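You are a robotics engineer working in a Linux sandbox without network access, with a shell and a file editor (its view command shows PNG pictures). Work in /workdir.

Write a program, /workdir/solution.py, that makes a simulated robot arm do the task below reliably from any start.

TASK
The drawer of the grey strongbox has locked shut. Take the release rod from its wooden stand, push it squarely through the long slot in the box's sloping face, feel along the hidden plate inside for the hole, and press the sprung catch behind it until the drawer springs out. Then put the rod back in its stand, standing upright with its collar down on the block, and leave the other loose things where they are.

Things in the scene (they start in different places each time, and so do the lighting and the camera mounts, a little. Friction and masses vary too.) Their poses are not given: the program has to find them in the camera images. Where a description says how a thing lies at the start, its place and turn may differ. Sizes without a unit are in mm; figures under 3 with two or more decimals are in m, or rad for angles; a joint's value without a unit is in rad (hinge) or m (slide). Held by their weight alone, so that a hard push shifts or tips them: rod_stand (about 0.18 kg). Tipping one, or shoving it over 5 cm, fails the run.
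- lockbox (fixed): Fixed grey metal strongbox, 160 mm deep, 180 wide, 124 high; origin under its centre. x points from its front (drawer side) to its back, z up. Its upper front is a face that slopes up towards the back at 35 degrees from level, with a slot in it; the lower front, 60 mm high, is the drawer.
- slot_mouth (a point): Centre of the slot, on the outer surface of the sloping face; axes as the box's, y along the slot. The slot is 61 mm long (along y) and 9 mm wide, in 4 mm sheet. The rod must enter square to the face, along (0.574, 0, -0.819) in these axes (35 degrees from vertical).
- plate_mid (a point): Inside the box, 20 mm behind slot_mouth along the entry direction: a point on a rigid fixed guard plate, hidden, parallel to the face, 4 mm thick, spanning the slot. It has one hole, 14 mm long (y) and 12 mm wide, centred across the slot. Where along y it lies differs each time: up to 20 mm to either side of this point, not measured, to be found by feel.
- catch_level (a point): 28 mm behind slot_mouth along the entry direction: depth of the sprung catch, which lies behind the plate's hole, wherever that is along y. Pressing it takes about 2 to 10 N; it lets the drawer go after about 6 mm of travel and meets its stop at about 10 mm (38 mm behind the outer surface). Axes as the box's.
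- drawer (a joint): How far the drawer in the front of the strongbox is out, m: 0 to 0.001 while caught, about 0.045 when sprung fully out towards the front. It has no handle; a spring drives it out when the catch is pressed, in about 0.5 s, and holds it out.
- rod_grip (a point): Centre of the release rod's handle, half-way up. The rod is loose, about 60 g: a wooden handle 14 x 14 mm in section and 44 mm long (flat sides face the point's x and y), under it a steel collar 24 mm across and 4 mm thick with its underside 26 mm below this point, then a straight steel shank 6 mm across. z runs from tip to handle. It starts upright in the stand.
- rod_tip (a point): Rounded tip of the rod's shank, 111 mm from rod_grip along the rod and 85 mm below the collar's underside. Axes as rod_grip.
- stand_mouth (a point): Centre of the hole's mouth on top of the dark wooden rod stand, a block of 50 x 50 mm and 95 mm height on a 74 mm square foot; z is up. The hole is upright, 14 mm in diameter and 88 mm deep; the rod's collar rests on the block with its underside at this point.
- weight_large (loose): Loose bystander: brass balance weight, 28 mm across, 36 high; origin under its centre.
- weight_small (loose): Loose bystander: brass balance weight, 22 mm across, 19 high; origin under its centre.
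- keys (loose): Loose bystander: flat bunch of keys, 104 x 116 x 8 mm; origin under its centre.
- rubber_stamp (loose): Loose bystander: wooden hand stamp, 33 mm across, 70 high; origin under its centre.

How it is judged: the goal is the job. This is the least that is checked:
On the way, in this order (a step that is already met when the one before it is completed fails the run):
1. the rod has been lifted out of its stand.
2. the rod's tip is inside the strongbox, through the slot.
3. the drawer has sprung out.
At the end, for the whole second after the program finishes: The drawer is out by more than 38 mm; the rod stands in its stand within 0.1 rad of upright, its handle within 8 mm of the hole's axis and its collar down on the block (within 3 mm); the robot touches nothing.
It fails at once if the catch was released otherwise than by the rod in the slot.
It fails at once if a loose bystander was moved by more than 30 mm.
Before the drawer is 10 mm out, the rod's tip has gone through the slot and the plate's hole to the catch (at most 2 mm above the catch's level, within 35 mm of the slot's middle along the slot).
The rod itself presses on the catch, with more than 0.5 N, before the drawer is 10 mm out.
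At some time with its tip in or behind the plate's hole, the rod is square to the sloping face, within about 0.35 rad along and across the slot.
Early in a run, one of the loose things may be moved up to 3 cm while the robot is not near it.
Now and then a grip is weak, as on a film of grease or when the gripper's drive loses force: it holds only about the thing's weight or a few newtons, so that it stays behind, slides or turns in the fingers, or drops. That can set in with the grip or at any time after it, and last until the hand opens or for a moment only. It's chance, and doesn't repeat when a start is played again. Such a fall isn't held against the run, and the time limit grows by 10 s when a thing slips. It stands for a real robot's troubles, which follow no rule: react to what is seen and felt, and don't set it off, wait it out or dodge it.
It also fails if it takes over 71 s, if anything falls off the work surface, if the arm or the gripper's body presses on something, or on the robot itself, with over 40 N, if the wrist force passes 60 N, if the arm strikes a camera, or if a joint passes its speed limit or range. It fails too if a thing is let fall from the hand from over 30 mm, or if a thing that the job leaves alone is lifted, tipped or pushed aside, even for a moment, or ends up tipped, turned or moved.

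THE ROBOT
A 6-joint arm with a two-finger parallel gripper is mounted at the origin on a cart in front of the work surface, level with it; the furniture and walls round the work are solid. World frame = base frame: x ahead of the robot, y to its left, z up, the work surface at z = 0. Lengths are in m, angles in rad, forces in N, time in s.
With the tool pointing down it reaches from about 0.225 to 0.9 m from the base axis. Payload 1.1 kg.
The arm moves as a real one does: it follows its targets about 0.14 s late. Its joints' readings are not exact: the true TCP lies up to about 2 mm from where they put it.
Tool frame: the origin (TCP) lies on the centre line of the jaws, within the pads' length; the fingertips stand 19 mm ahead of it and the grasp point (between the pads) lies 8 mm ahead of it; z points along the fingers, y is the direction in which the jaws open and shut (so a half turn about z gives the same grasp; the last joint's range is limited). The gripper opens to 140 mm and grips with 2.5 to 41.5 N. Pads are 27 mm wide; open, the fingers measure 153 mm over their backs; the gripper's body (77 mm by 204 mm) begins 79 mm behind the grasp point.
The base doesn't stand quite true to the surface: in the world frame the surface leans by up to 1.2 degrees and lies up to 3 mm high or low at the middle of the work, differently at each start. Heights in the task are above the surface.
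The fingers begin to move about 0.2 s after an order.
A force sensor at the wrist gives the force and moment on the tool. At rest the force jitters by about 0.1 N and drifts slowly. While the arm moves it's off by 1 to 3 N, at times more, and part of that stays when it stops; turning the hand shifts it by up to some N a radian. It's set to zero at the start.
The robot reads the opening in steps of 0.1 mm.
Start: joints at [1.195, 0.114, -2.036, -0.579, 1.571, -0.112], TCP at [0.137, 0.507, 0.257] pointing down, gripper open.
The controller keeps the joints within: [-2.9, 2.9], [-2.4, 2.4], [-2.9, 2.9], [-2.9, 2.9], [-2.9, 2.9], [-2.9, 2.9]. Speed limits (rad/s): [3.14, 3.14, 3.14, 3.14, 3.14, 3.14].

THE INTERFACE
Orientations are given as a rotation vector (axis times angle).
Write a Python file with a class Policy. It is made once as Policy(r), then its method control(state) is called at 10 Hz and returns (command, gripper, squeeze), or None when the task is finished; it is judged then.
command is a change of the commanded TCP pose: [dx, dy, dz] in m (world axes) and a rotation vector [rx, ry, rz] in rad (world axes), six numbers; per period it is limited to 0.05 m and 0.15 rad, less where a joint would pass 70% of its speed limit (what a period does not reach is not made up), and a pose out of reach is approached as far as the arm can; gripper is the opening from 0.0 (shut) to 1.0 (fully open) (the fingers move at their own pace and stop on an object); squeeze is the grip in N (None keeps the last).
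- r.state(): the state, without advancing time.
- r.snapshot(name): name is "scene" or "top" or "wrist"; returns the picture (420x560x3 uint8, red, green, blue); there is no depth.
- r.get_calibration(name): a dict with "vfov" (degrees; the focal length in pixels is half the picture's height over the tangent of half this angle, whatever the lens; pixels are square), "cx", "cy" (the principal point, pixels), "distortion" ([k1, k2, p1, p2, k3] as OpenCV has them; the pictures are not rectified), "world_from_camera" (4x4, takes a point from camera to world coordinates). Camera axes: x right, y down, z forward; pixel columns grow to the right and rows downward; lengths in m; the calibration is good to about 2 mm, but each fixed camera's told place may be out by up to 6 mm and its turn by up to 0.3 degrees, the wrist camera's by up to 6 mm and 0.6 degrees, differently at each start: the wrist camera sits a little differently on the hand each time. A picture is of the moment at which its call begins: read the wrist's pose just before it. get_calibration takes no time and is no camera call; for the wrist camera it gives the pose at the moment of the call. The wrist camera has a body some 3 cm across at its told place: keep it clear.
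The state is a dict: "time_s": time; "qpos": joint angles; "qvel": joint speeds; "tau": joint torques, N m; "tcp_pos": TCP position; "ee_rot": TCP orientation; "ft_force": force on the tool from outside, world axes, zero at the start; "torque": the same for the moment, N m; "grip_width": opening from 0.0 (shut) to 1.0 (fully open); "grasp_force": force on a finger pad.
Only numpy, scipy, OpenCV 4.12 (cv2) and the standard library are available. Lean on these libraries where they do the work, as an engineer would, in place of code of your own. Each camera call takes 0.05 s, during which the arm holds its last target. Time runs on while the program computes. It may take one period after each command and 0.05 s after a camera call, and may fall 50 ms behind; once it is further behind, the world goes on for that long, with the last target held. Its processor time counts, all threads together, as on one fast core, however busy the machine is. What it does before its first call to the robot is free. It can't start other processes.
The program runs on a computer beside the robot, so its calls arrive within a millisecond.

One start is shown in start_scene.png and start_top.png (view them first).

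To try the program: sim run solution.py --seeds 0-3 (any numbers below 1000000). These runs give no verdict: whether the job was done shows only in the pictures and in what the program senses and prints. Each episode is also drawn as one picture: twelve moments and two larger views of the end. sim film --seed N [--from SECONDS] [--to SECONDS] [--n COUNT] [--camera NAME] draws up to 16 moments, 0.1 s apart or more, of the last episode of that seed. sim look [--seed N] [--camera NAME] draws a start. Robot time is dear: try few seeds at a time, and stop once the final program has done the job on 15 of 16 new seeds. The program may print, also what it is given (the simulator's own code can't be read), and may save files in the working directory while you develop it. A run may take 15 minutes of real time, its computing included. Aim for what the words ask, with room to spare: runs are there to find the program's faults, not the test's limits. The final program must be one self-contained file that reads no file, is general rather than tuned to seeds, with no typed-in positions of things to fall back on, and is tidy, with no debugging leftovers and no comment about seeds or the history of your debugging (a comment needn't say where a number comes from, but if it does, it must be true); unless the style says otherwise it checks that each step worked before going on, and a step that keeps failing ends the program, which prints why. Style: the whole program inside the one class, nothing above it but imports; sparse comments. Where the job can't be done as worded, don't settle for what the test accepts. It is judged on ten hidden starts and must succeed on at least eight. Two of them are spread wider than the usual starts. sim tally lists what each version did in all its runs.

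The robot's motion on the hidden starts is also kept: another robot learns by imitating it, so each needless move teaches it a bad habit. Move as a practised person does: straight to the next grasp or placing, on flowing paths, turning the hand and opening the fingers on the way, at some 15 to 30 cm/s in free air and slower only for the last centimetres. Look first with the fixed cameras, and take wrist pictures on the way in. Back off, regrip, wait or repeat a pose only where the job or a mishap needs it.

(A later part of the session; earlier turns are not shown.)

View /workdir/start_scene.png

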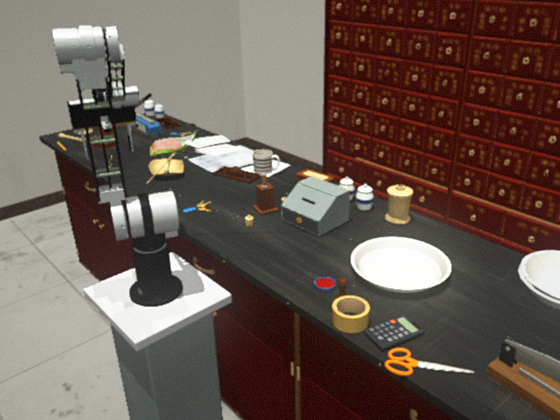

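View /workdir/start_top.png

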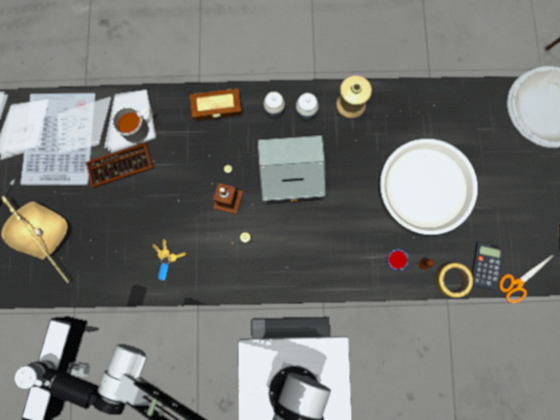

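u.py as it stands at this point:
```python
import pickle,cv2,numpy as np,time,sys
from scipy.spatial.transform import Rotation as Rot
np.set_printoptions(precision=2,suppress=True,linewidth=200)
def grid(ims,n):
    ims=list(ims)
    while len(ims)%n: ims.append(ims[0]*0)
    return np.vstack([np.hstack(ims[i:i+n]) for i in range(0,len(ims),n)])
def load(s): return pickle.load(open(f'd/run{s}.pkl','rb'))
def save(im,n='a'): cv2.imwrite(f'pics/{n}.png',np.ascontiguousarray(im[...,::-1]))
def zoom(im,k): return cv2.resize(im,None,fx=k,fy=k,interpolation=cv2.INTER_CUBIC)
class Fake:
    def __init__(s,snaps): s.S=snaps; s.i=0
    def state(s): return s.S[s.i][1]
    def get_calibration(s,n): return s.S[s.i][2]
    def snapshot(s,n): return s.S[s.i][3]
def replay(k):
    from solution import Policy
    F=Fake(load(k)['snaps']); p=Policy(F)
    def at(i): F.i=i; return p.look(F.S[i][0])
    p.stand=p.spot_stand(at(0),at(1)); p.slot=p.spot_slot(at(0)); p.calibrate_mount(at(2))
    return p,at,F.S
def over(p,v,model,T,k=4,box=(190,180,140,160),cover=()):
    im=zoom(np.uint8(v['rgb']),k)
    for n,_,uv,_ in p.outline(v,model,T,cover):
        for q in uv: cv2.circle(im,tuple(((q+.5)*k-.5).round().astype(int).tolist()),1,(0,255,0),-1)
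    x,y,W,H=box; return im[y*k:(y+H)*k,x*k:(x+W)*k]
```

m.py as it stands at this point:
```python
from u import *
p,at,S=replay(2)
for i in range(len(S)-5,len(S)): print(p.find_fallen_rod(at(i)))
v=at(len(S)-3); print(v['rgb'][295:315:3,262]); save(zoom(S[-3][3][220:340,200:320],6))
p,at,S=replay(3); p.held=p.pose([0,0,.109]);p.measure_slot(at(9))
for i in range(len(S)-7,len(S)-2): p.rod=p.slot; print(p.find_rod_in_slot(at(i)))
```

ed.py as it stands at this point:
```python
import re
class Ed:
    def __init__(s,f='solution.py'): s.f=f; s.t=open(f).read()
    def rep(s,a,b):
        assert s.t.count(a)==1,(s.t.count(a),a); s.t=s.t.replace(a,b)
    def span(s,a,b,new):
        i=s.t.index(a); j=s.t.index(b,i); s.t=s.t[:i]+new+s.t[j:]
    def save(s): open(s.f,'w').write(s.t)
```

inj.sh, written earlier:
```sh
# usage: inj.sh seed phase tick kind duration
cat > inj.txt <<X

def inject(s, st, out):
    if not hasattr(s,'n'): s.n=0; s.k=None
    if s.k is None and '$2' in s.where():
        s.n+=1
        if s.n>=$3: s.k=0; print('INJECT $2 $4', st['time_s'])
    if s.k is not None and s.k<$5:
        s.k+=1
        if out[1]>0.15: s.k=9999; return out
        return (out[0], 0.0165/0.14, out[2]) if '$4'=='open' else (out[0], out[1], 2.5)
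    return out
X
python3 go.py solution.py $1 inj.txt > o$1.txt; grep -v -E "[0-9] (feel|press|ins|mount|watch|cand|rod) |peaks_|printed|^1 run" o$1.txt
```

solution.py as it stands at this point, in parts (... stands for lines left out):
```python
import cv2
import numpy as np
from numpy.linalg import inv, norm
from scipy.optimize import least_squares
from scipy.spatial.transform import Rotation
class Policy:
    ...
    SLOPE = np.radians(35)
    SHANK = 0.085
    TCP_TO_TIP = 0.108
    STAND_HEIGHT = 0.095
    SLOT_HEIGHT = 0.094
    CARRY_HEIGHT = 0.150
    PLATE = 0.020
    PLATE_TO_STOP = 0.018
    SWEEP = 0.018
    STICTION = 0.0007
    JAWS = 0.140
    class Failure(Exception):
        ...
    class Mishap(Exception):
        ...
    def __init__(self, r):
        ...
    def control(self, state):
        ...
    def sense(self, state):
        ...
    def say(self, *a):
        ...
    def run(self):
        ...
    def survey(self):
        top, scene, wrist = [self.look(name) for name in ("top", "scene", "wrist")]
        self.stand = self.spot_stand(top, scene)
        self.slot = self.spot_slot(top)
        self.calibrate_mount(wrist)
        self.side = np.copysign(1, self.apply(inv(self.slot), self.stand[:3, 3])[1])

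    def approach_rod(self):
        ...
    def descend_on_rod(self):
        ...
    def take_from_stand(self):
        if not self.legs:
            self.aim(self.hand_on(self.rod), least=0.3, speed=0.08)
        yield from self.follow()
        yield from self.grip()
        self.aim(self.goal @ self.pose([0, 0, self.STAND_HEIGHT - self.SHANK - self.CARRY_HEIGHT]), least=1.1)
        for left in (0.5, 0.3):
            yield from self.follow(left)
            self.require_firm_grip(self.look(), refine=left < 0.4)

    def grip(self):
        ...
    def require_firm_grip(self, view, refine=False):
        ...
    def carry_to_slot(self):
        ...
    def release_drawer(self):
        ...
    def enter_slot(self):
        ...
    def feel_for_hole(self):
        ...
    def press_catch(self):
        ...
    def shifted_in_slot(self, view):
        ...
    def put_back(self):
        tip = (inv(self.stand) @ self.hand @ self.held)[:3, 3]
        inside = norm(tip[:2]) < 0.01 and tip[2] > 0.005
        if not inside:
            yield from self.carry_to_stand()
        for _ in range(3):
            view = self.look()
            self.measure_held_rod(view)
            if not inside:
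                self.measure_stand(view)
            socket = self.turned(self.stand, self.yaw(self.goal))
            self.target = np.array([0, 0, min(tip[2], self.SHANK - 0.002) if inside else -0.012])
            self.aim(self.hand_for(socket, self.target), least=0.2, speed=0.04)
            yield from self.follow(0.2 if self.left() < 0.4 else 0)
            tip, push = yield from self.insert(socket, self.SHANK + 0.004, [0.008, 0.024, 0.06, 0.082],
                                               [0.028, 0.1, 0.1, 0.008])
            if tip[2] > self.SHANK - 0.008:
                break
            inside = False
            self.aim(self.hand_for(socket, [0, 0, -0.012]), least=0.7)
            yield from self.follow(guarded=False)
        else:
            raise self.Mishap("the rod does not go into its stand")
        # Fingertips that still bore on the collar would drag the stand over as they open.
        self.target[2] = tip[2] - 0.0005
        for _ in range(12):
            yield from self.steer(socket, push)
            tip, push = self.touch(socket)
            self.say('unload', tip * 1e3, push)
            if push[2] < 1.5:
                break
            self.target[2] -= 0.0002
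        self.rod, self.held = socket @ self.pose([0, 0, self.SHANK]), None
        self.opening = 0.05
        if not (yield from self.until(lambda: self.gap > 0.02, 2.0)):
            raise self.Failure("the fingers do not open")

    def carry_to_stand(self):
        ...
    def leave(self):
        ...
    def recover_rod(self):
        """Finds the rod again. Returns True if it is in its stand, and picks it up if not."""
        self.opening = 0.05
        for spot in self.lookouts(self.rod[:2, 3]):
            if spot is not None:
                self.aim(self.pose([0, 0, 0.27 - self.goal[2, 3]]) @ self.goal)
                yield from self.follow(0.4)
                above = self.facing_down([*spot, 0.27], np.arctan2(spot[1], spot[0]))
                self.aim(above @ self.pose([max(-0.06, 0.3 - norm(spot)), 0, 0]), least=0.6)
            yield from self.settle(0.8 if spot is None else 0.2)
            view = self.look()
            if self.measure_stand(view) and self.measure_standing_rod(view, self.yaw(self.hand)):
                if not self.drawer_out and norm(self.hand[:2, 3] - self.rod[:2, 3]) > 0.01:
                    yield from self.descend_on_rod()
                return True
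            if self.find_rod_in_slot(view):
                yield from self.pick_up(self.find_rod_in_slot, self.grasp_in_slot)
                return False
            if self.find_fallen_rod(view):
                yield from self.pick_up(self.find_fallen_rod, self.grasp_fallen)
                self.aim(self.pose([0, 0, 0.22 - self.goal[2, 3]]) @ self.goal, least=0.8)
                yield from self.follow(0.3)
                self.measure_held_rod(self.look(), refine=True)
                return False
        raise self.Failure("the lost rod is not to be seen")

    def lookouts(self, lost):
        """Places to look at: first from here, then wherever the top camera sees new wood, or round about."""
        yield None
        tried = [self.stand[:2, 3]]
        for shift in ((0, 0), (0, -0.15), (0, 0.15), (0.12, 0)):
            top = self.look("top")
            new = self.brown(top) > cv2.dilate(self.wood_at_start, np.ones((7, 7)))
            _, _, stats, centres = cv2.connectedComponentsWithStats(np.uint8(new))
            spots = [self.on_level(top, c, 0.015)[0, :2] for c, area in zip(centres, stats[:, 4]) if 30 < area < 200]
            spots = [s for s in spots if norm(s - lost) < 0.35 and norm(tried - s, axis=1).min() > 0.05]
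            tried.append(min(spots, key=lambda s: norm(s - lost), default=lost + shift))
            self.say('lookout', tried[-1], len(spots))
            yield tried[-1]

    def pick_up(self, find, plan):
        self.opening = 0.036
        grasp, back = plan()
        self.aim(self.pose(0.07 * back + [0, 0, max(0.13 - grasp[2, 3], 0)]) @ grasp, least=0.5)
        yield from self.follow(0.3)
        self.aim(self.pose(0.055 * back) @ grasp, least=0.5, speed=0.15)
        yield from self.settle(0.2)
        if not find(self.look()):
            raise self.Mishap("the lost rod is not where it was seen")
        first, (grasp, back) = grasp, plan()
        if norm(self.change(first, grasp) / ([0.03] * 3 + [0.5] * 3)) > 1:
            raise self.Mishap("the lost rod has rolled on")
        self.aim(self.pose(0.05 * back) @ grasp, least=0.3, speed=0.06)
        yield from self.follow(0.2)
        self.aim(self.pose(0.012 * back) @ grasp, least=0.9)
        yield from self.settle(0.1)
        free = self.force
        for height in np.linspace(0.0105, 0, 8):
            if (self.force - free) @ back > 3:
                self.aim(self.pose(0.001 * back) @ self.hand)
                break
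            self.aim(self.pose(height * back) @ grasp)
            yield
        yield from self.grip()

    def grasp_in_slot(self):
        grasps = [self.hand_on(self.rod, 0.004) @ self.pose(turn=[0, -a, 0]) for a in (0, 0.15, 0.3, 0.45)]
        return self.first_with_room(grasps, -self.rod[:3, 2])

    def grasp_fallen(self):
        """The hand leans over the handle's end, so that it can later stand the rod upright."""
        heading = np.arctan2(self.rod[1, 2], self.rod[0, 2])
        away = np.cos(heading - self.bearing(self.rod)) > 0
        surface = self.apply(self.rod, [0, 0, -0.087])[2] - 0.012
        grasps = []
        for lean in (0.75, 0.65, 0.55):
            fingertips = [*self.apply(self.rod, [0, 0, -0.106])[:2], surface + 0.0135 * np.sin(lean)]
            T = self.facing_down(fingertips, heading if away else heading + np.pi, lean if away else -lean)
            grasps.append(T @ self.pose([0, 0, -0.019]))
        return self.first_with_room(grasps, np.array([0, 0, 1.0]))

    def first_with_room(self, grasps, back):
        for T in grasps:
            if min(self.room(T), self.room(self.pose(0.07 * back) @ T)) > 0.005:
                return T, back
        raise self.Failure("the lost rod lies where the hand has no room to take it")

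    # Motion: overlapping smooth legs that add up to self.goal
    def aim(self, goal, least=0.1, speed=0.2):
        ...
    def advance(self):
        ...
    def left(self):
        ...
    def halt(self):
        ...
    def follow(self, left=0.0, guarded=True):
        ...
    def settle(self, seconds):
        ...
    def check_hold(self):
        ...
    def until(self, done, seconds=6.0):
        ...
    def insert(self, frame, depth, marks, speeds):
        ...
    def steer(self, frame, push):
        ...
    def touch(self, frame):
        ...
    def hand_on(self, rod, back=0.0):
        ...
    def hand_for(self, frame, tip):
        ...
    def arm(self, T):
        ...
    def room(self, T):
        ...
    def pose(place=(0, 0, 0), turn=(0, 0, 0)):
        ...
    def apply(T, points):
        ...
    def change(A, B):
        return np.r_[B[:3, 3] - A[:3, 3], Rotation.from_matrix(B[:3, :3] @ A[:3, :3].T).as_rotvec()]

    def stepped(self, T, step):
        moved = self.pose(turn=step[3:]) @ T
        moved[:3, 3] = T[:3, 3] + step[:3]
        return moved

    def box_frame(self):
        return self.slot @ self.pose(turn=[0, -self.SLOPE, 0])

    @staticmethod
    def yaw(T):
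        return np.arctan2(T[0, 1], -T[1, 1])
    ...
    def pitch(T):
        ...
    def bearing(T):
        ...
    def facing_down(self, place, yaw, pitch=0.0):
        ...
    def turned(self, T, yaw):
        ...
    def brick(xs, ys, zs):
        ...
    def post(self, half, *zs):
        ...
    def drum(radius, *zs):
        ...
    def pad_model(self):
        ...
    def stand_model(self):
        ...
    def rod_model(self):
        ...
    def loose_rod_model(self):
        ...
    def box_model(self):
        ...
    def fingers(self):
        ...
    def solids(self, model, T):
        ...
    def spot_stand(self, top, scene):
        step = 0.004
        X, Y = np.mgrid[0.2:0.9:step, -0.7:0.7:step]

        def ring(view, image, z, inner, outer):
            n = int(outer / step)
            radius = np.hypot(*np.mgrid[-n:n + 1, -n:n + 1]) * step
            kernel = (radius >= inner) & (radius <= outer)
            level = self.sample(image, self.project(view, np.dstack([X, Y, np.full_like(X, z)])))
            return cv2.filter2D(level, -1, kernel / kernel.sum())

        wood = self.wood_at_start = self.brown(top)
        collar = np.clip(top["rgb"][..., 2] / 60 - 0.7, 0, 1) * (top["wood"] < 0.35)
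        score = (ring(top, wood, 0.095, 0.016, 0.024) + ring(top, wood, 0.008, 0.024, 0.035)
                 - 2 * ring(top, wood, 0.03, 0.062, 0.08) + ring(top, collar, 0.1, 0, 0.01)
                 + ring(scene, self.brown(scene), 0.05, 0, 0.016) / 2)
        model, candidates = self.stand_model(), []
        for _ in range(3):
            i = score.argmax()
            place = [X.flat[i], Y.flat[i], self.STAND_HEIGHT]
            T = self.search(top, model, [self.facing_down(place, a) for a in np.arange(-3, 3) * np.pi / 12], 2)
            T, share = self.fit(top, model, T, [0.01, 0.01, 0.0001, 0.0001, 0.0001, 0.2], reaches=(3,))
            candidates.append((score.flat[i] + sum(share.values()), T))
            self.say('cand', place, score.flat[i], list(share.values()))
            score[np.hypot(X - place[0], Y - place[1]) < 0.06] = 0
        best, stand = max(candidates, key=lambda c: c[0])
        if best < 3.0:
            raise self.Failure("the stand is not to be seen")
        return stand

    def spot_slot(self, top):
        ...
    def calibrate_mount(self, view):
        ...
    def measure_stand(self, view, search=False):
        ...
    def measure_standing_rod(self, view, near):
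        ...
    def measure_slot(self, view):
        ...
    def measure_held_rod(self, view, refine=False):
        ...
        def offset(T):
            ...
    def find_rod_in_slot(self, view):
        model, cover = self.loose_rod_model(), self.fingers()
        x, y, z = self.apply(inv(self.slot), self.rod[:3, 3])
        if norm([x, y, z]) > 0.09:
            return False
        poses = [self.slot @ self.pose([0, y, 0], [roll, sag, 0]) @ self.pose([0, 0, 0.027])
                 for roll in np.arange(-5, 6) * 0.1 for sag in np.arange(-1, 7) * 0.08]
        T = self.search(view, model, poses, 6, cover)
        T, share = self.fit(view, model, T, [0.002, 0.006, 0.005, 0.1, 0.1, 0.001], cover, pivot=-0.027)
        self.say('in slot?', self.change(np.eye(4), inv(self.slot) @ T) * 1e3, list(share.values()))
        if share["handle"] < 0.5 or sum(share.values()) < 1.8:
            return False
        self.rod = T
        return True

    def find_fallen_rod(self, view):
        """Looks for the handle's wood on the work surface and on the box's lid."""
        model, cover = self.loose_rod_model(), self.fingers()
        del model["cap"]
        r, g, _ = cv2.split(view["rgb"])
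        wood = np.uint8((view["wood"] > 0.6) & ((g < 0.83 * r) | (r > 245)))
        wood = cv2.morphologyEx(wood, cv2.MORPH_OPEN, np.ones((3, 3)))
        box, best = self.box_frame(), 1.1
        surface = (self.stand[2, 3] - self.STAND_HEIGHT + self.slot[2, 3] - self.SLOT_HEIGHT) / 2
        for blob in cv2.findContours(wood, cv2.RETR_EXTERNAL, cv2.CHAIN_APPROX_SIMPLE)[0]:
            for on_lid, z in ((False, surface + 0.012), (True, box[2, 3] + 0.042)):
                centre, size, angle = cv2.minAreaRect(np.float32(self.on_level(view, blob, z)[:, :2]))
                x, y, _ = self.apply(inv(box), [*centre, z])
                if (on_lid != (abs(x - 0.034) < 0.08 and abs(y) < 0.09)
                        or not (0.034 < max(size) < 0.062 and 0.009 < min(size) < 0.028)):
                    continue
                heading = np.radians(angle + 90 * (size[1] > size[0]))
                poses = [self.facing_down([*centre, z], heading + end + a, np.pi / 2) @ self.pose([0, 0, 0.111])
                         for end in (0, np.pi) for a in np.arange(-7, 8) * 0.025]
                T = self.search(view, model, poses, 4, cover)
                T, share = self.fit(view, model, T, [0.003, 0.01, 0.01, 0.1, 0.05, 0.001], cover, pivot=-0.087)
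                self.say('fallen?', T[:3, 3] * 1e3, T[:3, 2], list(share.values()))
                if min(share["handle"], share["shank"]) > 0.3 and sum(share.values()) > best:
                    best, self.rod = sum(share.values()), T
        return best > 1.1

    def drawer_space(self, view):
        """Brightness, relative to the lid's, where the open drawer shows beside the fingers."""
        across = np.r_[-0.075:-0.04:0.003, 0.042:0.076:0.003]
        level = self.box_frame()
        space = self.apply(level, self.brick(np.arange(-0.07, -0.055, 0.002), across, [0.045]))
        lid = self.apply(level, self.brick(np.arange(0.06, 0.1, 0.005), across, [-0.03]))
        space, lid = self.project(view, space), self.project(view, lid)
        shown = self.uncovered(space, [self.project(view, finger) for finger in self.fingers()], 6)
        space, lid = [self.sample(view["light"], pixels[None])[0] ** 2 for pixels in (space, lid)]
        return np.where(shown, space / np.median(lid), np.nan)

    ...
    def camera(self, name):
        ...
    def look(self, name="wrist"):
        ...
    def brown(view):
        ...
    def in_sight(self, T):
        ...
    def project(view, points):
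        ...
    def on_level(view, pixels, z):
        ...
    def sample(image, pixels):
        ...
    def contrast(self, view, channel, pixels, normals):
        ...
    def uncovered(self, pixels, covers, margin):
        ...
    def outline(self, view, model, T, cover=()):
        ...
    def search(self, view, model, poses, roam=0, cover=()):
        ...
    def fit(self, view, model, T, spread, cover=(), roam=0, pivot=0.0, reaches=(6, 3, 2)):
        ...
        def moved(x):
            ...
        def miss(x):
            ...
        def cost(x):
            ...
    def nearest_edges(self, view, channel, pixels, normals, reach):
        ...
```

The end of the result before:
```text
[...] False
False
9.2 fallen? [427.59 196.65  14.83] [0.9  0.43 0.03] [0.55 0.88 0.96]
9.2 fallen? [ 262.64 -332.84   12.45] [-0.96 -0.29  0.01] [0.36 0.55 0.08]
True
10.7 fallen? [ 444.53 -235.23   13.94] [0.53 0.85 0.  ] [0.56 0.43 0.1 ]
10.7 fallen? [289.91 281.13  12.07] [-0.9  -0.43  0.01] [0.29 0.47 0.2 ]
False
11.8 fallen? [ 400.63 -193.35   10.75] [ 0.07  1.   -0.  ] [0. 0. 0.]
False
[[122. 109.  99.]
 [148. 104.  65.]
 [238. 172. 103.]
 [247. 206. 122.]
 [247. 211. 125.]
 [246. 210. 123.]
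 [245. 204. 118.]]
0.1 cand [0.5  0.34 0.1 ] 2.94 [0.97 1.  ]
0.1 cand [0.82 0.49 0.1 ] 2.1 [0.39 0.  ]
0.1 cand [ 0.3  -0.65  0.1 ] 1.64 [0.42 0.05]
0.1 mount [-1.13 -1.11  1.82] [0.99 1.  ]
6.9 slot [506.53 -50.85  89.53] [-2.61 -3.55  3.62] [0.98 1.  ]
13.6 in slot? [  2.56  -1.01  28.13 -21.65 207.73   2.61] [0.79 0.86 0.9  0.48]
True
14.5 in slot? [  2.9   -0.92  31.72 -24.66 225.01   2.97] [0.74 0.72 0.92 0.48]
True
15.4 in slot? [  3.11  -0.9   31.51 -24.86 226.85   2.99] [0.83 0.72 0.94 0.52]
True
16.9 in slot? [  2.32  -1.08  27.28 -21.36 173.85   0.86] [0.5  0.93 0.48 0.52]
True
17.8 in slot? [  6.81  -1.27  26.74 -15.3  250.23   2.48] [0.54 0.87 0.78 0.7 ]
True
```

```bash
cd /workdir; sed -i 's/(r > 245)/(r > 235)/; s/self.hand_on(self.rod, 0.004)/self.hand_on(self.rod, 0.006)/' solution.py
bash inj.sh 2 carry_to_slot 7 open 3; bash inj.sh 3 carry_to_stand 1 open 5; bash inj.sh 6 enter_slot 3 weak 999;  bash inj.sh 5 carry_to_stand 20 open 3
```

```text
seed 2: ran (10.73 s, 0.28 s of it while the program computed)
  peaks (forces smoothed over 0.04 s; joint_speed as a share of its limit): {'wrist_N': 1.75, 'joint_speed': 0.31}
    1.8 stand [559.52 314.22 100.75] 0.07 [0.99 0.85]
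    2.8 stand [558.64 316.15 100.48] 0.07 [0.96 0.97]
    4.7 held [  0.38   0.32 109.18  -3.12   8.01   0.01] [0.96 0.82 0.82 1.  ]
    INJECT carry_to_slot open 5.3
    5.7 held [ 69.63   0.21  76.1   -2.78 709.47  -0.92] [0.04 0.19 0.67 0.09]
    At 5.7 s: the rod has slipped in the fingers
    At 6.1 s: the rod is not in the fingers
    6.9 stand [559.25 315.08  99.68] 0.07 [0.95 1.  ]
    6.9 lookout [0.56 0.11] 0
    8.0 stand [559.3  313.89 100.15] 0.07 [0.93 1.  ]
    8.0 fallen? [702.63 326.26  13.99] [ 0.29 -0.96  0.01] [1.   0.57 0.  ]
    8.0 lookout [0.33 0.15] 1
    9.4 stand [566.25 333.71  95.87] 0.07 [0. 0.]
    9.4 fallen? [ 436.65 -218.6    16.41] [0.69 0.73 0.03] [0.37 0.38 0.  ]
    9.4 fallen? [429.35 194.12  13.58] [ 0.9   0.43 -0.01] [1.   0.88 0.97]
    Stopped: the lost rod lies where the hand has no room to take it
seed 2 drawn, picture: /workdir/pics/film_38_2.png
seed 3: ran (26.43 s, 0.63 s of it while the program computed)
  peaks (forces smoothed over 0.04 s; joint_speed as a share of its limit): {'wrist_N': 8.19, 'joint_speed': 0.4}
    1.5 stand [509.45 348.03  95.21] -0.14 [1. 1.]
    2.5 stand [508.78 349.64  96.97] -0.13 [0.96 1.  ]
    4.3 held [  0.1    0.52 109.48  -4.44   1.15  -0.3 ] [0.85 0.96 0.55 1.  ]
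    6.5 slot [506.54 -51.06  89.53] [-2.62 -3.35  3.63] [0.98 1.  ]
    6.9 slot [506.57 -50.84  89.43] [-0.03 -0.22  0.11] [0.98 1.  ]
    8.7 inserted [  0.45 -18.57  19.49] [0.52 0.12 5.54]
    11.4 drawer 42 106
    11.7 drawer 91 105
    INJECT carry_to_stand open 11.65
    12.4 held [  3.71   3.5  129.37  -4.87  49.18  -0.5 ] [0.18 0.47 0.54 0.91]
    At 12.8 s: the rod is not in the fingers
    13.6 stand [509.8  347.38  97.05] -0.14 [1. 0.]
    13.6 in slot? [  0.67  -1.26  29.46 -21.05 193.8    1.69] [0.8  0.84 0.87 0.5 ]
    14.6 in slot? [  2.93  -0.93  30.64 -25.21 218.58   3.04] [0.78 0.72 0.83 0.52]
    17.9 held [ 38.48  -0.12 110.5   -0.43 363.28   0.05] [0.5  0.48 0.67 0.69]
    19.8 held [ 36.06   0.38 109.45  -2.02 327.57   0.51] [0.5  0.52 0.74 0.92]
    20.6 stand [509.03 349.    97.53] -0.13 [0.98 1.  ]
    23.8 inserted [ 0.81 -0.93 88.93] [ 0.96 -0.37  3.65]
    23.9 unload [ 1.13 -1.1  88.98] [ 1.44 -0.43  5.59]
    24.0 unload [ 0.76 -0.86 88.89] [-0.45  0.02  1.8 ]
    24.1 unload [-0.28 -0.24 88.8 ] [-0.38  0.21  0.19]
    25.1 stand [509.01 349.46  96.82] -0.13 [0.96 1.  ]
    Done: the drawer is out and the rod is back in its stand.
seed 3 drawn, picture: /workdir/pics/film_39_3.png
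seed 6: ran (18.55 s, 0.05 s of it while the program computed)
  peaks (forces smoothed over 0.04 s; joint_speed as a share of its limit): {'wrist_N': 7.97, 'joint_speed': 0.41}
    1.5 stand [481.18 329.48  98.94] -0.54 [0.97 0.97]
    2.6 stand [480.2  331.37 100.05] -0.55 [0.99 0.96]
    4.5 held [  0.55   0.54 109.01  -5.22   3.75   0.09] [0.93 0.91 1.   1.  ]
    6.2 slot [562.91  12.34  94.05] [-1.44 -0.14 -1.06] [0.99 1.  ]
    6.6 slot [562.98  12.53  94.1 ] [ 0.08 -0.2  -0.01] [1. 1.]
    INJECT enter_slot weak 6.85
    8.4 inserted [  0.28 -18.67  20.48] [ 0.23 -0.2   2.97]
    11.0 drawer 55 104
    11.0 held [ -1.43   0.55 107.13  -5.34 -14.32   0.07] [0.97 0.96 1.   0.69]
    11.7 held [  0.06   0.57 107.3   -5.28  -0.81   0.14] [0.93 0.88 0.91 0.8 ]
    13.4 stand [480.03 331.05 100.37] -0.54 [0.99 1.  ]
    16.0 inserted [ 0.18 -0.72 84.95] [ 0.82 -0.59  2.83]
    16.1 unload [ 0.67 -1.06 84.95] [ 0.61 -0.26  3.24]
    16.2 unload [ 0.29 -0.81 84.93] [-0.46 -0.1   1.27]
    17.2 stand [480.14 331.25  99.89] -0.54 [0.97 1.  ]
    Done: the drawer is out and the rod is back in its stand.
seed 6 drawn, picture: /workdir/pics/film_40_6.png
seed 5: ran (20.16 s, 0.21 s of it while the program computed)
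  peaks (forces smoothed over 0.04 s; joint_speed as a share of its limit): {'wrist_N': 7.84, 'joint_speed': 0.28}
    1.8 stand [561.25 340.31 100.38] 0.18 [0.99 0.96]
    2.6 stand [560.89 341.7  101.85] 0.18 [0.97 1.  ]
    4.5 held [ -0.18   0.41 109.54  -3.63   3.48  -0.02] [0.96 0.87 1.   1.  ]
    6.8 slot [ 654.   -120.88   89.25] [0.39 1.5  6.07] [0.93 1.  ]
    7.2 slot [ 654.04 -120.75   89.2 ] [-0.01 -0.12  0.05] [0.93 1.  ]
    8.9 inserted [  0.46 -18.65  19.43] [0.97 0.28 5.36]
    11.8 drawer 37 86
    INJECT carry_to_stand open 13.85
    14.2 held [ 18.31  -0.57 141.05  -3.6  135.77  -0.6 ] [0.   0.36 0.24 0.34]
    At 14.6 s: the rod is not in the fingers
    15.4 stand [560.04 341.27  99.79] 0.17 [0.97 1.  ]
    15.4 fallen? [327.58 338.87  12.2 ] [-0.78  0.63  0.  ] [0.71 0.12 0.41]
    At 18.0 s: the lost rod is not where it was seen
    18.8 stand [559.86 344.83  98.56] 0.18 [0.95 1.  ]
    18.8 fallen? [357.59 918.87  12.02] [ 0.42 -0.91  0.02] [0.56 0.27 0.4 ]
    Stopped: the lost rod lies where the hand has no room to take it
seed 5 drawn, picture: /workdir/pics/film_41_5.png
```

```bash
cd /workdir; cat > m.py <<'E'
from u import *
S=load(5)['snaps'];A=load(3)['snaps']
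save(grid([s[3] for s in S[-4:]]+[s[3] for s in A[-4:]],4))
E
python3 m.py
```

View /workdir/pics/a.png

View /workdir/pics/film_41_5.png

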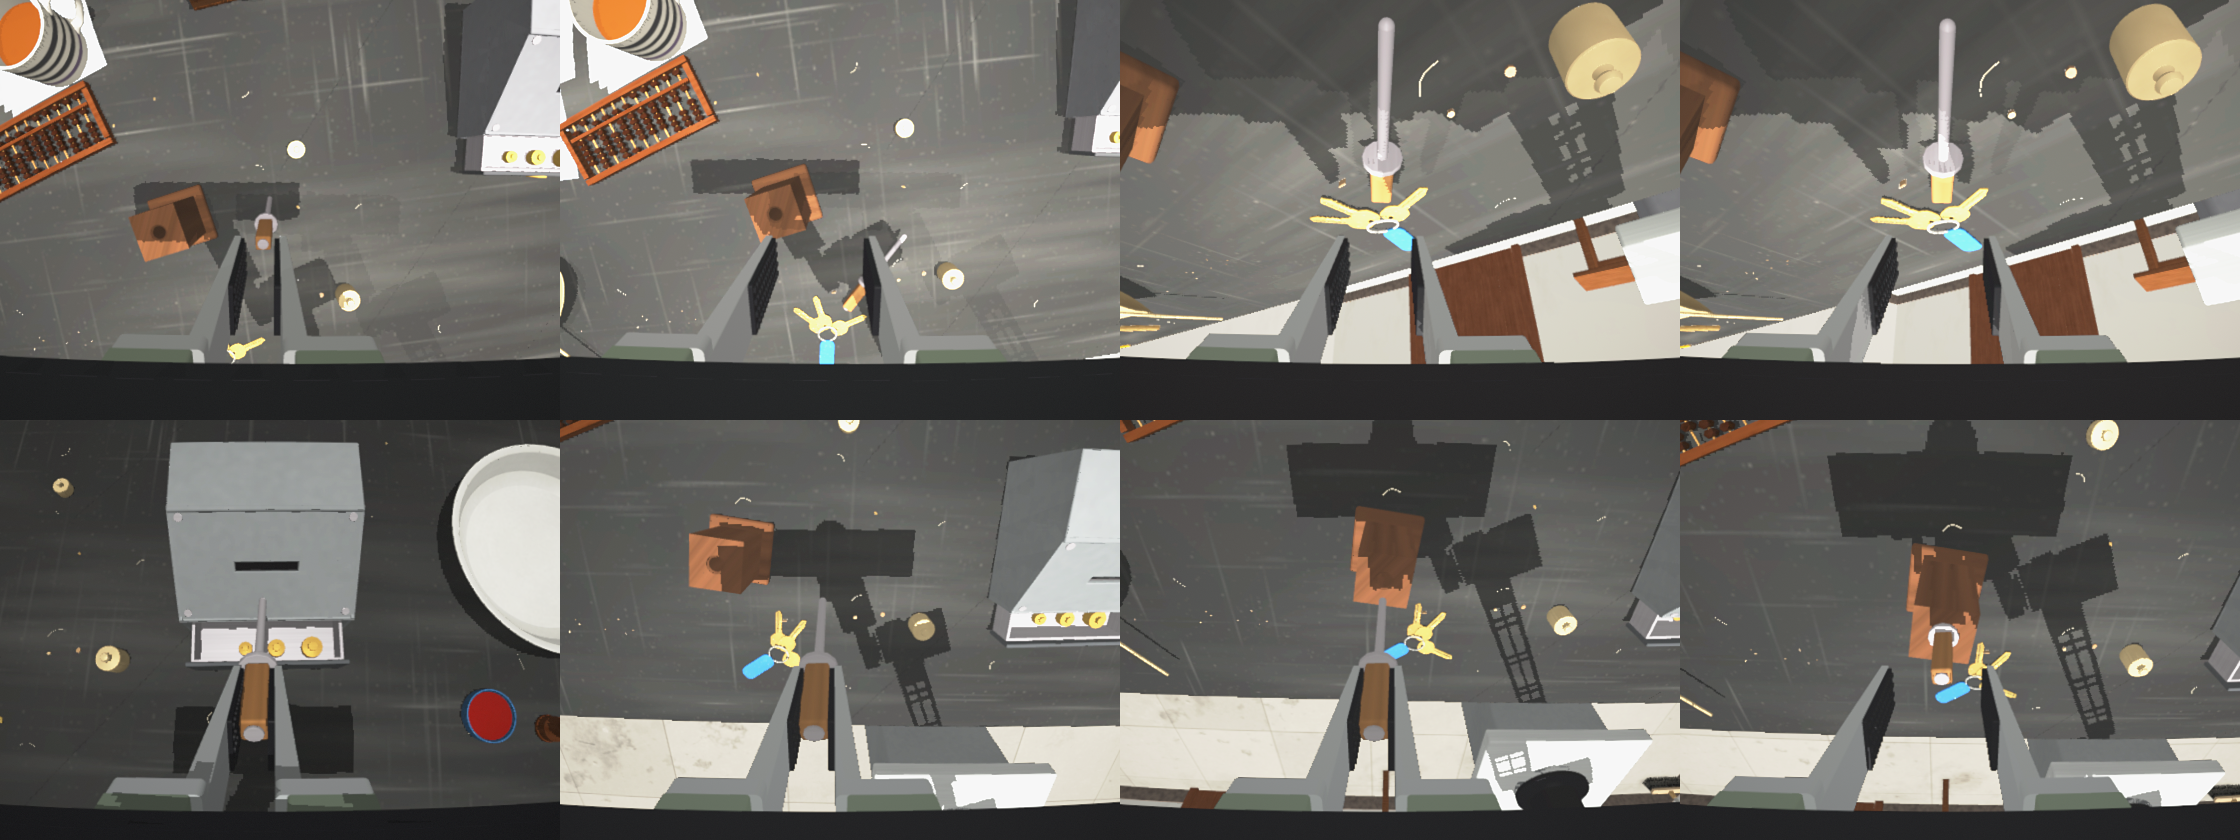

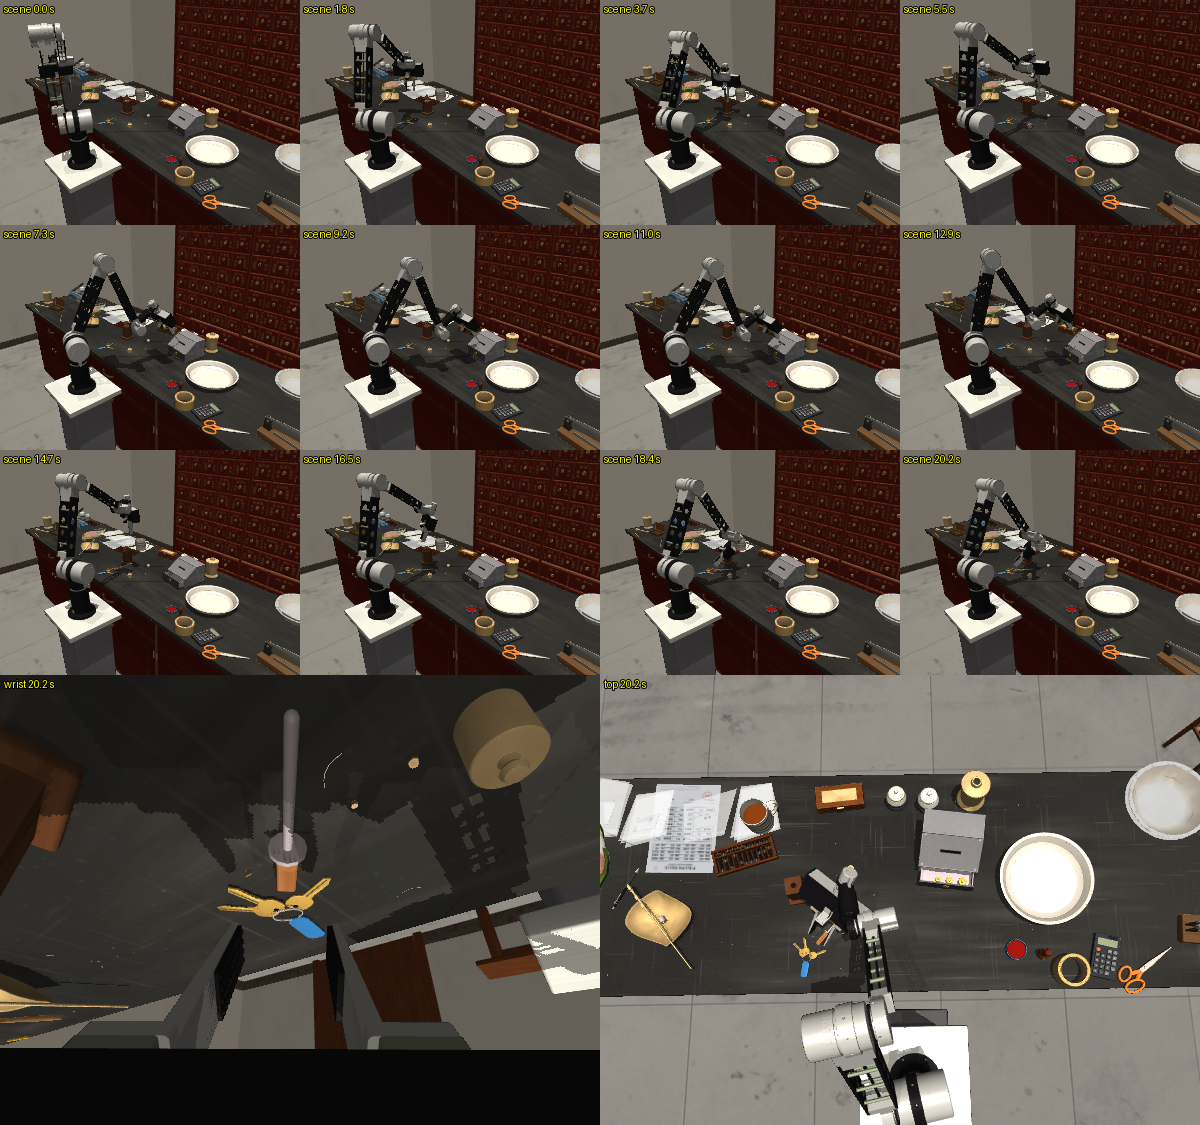

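```bash
cd /workdir; cat > e5.py <<'E'
from ed import Ed
e=Ed()
e.rep("self.SHANK + 0.004, [0.008","self.SHANK + 0.008, [0.008")
e.span("                yield from self.pick_up(self.find_fallen_rod","        raise self.Failure(\"the lost rod is not to be seen\")",'''                yield from self.pick_up_fallen_rod()
                return False
''')
e.rep("    def pick_up(",'''    def pick_up_fallen_rod(self):
        for _ in range(2):
            yield from self.pick_up(self.refit_fallen_rod, self.grasp_fallen)
            surface_grasp = self.hand
            self.aim(self.pose([0, 0, 0.2 - self.goal[2, 3]]) @ self.goal, least=0.8)
            yield from self.follow(0.2)
            if abs(self.pitch(self.held)) < 1.15:
                self.measure_held_rod(self.look(), refine=True)
                return
            yield from self.lay_down_in_the_open(surface_grasp)
        raise self.Failure("the lost rod cannot be taken so as to stand it up")

    def lay_down_in_the_open(self, grasp):
        rod, top = grasp @ self.held, self.first_top
        bare = np.float32((top["light"] < 1.45) & (abs(top["wood"]) < 0.4))
        patch = self.brick([0], np.linspace(-0.04, 0.04, 9), np.linspace(-0.16, 0.02, 19))
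        down = self.surface() + 0.012 - self.apply(rod, [0, 0, -0.087])[2]
        shifts = self.brick(np.arange(-6, 7) * 0.04, np.arange(-6, 7) * 0.04, (0, -0.6, 0.6))
        for x, y, turn in sorted(shifts, key=lambda s: norm(s * [1, 1, 0.1])):
            T = self.stepped(grasp, np.array([x, y, down if down < -0.03 else 0, 0, 0, turn]))
            lying = T @ self.held
            if (self.sample(bare, self.project(top, self.apply(lying, patch))[None]).mean() > 0.985
                    and norm(self.apply(lying, patch) - self.slot[:3, 3], axis=1).min() > 0.15
                    and min(self.room(T), self.room(self.leaning_grasp(lying, 0.75))) > 0.012):
                break
        else:
            raise self.Failure("there is no open place to regrip the lost rod")
        up = np.array([0, 0, 1.0])
        self.aim(self.pose((0.2 - T[2, 3]) * up) @ T, least=0.6)
        yield from self.follow(0.2)
        yield from self.creep_to(self.pose(-0.006 * up) @ T, up)
        self.rod, self.held = self.hand @ self.held, None
        self.opening = 0.036
        yield from self.until(lambda: self.gap > 0.03, 1.0)
        self.aim(self.pose(0.12 * up) @ self.goal)
        yield from self.follow(0.2)

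    def creep_to(self, goal, back):
        """Comes in against the direction back, and stops short if something is touched."""
        self.aim(self.pose(0.015 * back) @ goal, least=0.7, speed=0.14)
        yield from self.settle(0.2)
        free = self.force
        for height in np.linspace(0.0135, 0, 10):
            if (self.force - free) @ back > 3:
                self.aim(self.pose(0.001 * back) @ self.hand)
                break
            self.aim(self.pose(height * back) @ goal)
            yield
        yield

    def pick_up(''')
e.span("        self.aim(self.pose(0.012 * back) @ grasp","        yield from self.grip()\n\n    def grasp_in_slot","        yield from self.creep_to(grasp, back)\n")
e.span("    def grasp_fallen(","    def first_with_room",'''    def grasp_fallen(self):
        grasps = [self.leaning_grasp(self.rod, lean) for lean in (0.75, 0.6, 0, -0.3, -0.6)]
        return self.first_with_room(grasps, np.array([0, 0, 1.0]))

    def leaning_grasp(self, rod, lean):
        """A hand that leans over a lying handle's end can later stand the rod upright."""
        heading = np.arctan2(rod[1, 2], rod[0, 2])
        height = self.apply(rod, [0, 0, -0.087])[2] - 0.009 + 0.0135 * abs(np.sin(lean))
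        if np.cos(heading - self.bearing(rod)) < -0.2:
            heading, lean = heading + np.pi, -lean
        fingertips = [*self.apply(rod, [0, 0, -0.107])[:2], height]
        return self.facing_down(fingertips, heading, lean) @ self.pose([0, 0, -0.019])

''')
e.rep("    def box_frame(",'''    def surface(self):
        return (self.stand[2, 3] - self.STAND_HEIGHT + self.slot[2, 3] - self.SLOT_HEIGHT) / 2

    def box_frame(''')
e.rep("wood = self.wood_at_start = self.brown(top)","wood = self.brown(top)")
e.rep("self.wood_at_start","self.brown(self.first_top)")
e.rep("        self.stand = self.spot_stand(top, scene)\n","        self.first_top = top\n        self.stand = self.spot_stand(top, scene)\n")
e.rep('''        model, cover = self.loose_rod_model(), self.fingers()
        del model["cap"]
''','')
e.span("        box, best = self.box_frame(), 1.1","        for blob in","        box = self.box_frame()\n")
e.rep("(False, surface + 0.012)","(False, self.surface() + 0.012)")
e.rep("if (on_lid != (abs(x - 0.034) < 0.08 and abs(y) < 0.09)\n","if (on_lid != (abs(x - 0.034) < 0.08 and abs(y) < 0.09) or norm(centre) > 0.85\n")
e.span("                T = self.search(view, model, poses, 4, cover)","    def drawer_space(",'''                if self.refit_fallen_rod(view, poses):
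                    return True
        return False

    def refit_fallen_rod(self, view, poses=None):
        model, cover = self.loose_rod_model(), self.fingers()
        del model["cap"]
        T = self.search(view, model, poses or [self.rod], 4 if poses else 20, cover)
        T, share = self.fit(view, model, T, [0.003, 0.01, 0.01, 0.1, 0.05, 0.001], cover, pivot=-0.087)
        self.say('fallen?', T[:3, 3] * 1e3, T[:3, 2], list(share.values()))
        if min(share.values()) < 0.35 or sum(share.values()) < 1.8:
            return False
        self.rod = T
        return True

''')
e.save()
E
python3 e5.py; bash inj.sh 2 carry_to_slot 7 open 3;  bash inj.sh 5 carry_to_stand 20 open 3; bash inj.sh 8 carry_to_slot 11 open 3
```

```text
seed 2: ran (15.19 s, 0.29 s of it while the program computed)
  peaks (forces smoothed over 0.04 s; joint_speed as a share of its limit): {'wrist_N': 1.75, 'joint_speed': 0.47}
    1.8 stand [559.52 314.2  100.72] 0.07 [0.99 0.85]
    2.7 stand [558.64 316.14 100.46] 0.07 [0.96 0.97]
    4.6 held [  0.32   0.32 109.16  -3.1    7.56  -0.02] [0.96 0.82 0.91 1.  ]
    INJECT carry_to_slot open 5.25
    5.7 held [ 6.93  1.59 96.09 -2.46 95.16 -0.25] [0.06 0.08 0.46 0.24]
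    At 5.7 s: the rod has slipped in the fingers
    At 6.1 s: the rod is not in the fingers
    6.9 stand [559.25 315.11  99.66] 0.07 [0.95 1.  ]
    6.9 lookout [0.56 0.11] 0
    8.0 stand [559.3  313.79 100.29] 0.07 [0.94 1.  ]
    8.0 fallen? [702.01 326.16  13.82] [ 0.29 -0.96  0.01] [1.   0.38 0.  ]
    8.0 lookout [0.33 0.15] 1
    9.4 stand [566.17 333.64  96.01] 0.07 [0. 0.]
    9.4 fallen? [ 436.83 -226.77   16.73] [0.73 0.68 0.02] [0.37 0.38 0.04]
    9.4 fallen? [429.99 193.67  14.84] [ 0.91  0.42 -0.01] [1.   0.93 0.97]
    10.6 fallen? [430.44 195.39  19.14] [0.91 0.42 0.05] [0.71 0.9  0.99]
    Stopped: there is no open place to regrip the lost rod
seed 2 drawn, picture: /workdir/pics/film_42_2.png
seed 5: ran (32.41 s, 0.56 s of it while the program computed)
  peaks (forces smoothed over 0.04 s; joint_speed as a share of its limit): {'wrist_N': 8.64, 'joint_speed': 0.5}
    1.8 stand [561.26 340.3  100.37] 0.18 [0.99 0.96]
    2.6 stand [560.87 341.7  101.8 ] 0.18 [0.96 1.  ]
    4.5 held [ -0.18   0.41 109.53  -3.7    3.45  -0.02] [0.96 0.87 0.91 1.  ]
    6.8 slot [ 653.98 -120.86   89.32] [0.41 1.49 6.  ] [0.91 1.  ]
    7.2 slot [ 654.03 -120.75   89.24] [-0.02 -0.12  0.08] [0.93 1.  ]
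    8.9 inserted [  0.42 -18.65  19.48] [0.77 0.19 4.85]
    11.8 drawer 15 84
    12.1 drawer 60 83
    INJECT carry_to_stand open 14.05
    14.4 held [ 73.89   0.2   94.5   -3.37 722.03  -1.06] [0.   0.16 0.31 0.08]
    At 14.9 s: the rod is not in the fingers
    15.7 stand [560.05 341.25  99.89] 0.17 [0.97 1.  ]
    15.7 fallen? [315.81 340.84  16.41] [-0.84  0.54  0.02] [0.49 0.44 0.3 ]
    15.7 lookout [0.41 0.28] 1
    17.0 stand [562.54 340.39 100.26] 0.18 [0.98 0.  ]
    17.0 fallen? [514.27 220.66  15.21] [ 0.86 -0.51  0.03] [1.   1.   0.97]
    19.8 fallen? [512.85 222.67  22.38] [ 0.85 -0.51  0.08] [0.95 0.78 0.97]
    23.1 held [ 83.     0.76  86.7   -4.39 907.71   2.05] [0.53 0.93 0.73 1.  ]
    27.0 held [ 82.61   0.63  86.71  -4.34 913.85   1.84] [0.53 1.   0.72 0.97]
    27.0 stand [559.98 340.53 100.16] 0.19 [1. 1.]
    29.8 inserted [ 0.44 -0.39 84.33] [0.32 0.26 2.54]
    29.9 unload [ 0.59 -0.39 84.39] [0.23 0.17 3.97]
    30.0 unload [ 0.45 -0.39 84.35] [-0.63  0.17  3.45]
    30.1 unload [-0.17 -0.44 84.25] [0.13 0.07 0.62]
    31.1 stand [557.95 339.88  99.76] 0.19 [1.   0.97]
    Done: the drawer is out and the rod is back in its stand.
seed 5 drawn, picture: /workdir/pics/film_43_5.png
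seed 8: ran (18.38 s, 0.28 s of it while the program computed)
  peaks (forces smoothed over 0.04 s; joint_speed as a share of its limit): {'wrist_N': 1.9, 'joint_speed': 0.47}
    1.5 stand [475.41 283.48  93.76] -0.32 [1.   0.98]
    2.4 stand [472.77 287.07  94.66] -0.32 [0.97 0.89]
    4.3 held [ -0.8    0.48 108.95  -5.23   1.82   0.06] [0.96 0.75 0.91 1.  ]
    INJECT carry_to_slot open 5.3583
    At 6.0 s: the rod is not in the fingers
    6.8 stand [474.96 291.76  90.14] -0.32 [0.98 0.  ]
    6.8 in slot? [  1.11 -42.84  23.36 527.08 -63.2    5.4 ] [0.   0.   0.23 0.16]
    6.9 lookout [ 0.55 -0.02] 0
    8.3 stand [471.94 291.68  88.74] -0.32 [1.   0.97]
    8.3 in slot? [ 10.77 -34.48  25.86 255.39 386.03   6.97] [0.   0.   0.46 0.1 ]
    8.4 lookout [ 0.55 -0.17] 0
    9.4 stand [472.   294.62  87.44] -0.33 [1. 0.]
    9.4 in slot? [  -1.59  -14.56   23.62 -511.49  -53.97   -7.12] [0.   0.06 0.35 0.12]
    9.4 fallen? [311.34 234.6    9.79] [-0.3  -0.95 -0.  ] [0.29 0.12 0.27]
    9.4 fallen? [369.44 -11.44   8.61] [ 0.78  0.62 -0.  ] [0.49 0.62 1.  ]
    11.6 fallen? [374.97 -10.49   3.82] [ 0.77  0.64 -0.02] [0.48 0.44 0.13]
    At 11.6 s: the lost rod is not where it was seen
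    12.5 stand [471.95 292.46  88.41] -0.32 [0. 0.]
    12.5 fallen? [381.58 -14.25  17.98] [0.81 0.59 0.06] [0.65 0.89 0.98]
    13.8 fallen? [381.89 -13.91  20.81] [0.81 0.59 0.08] [0.67 0.89 1.  ]
    Stopped: there is no open place to regrip the lost rod
seed 8 drawn, picture: /workdir/pics/film_44_8.png
```

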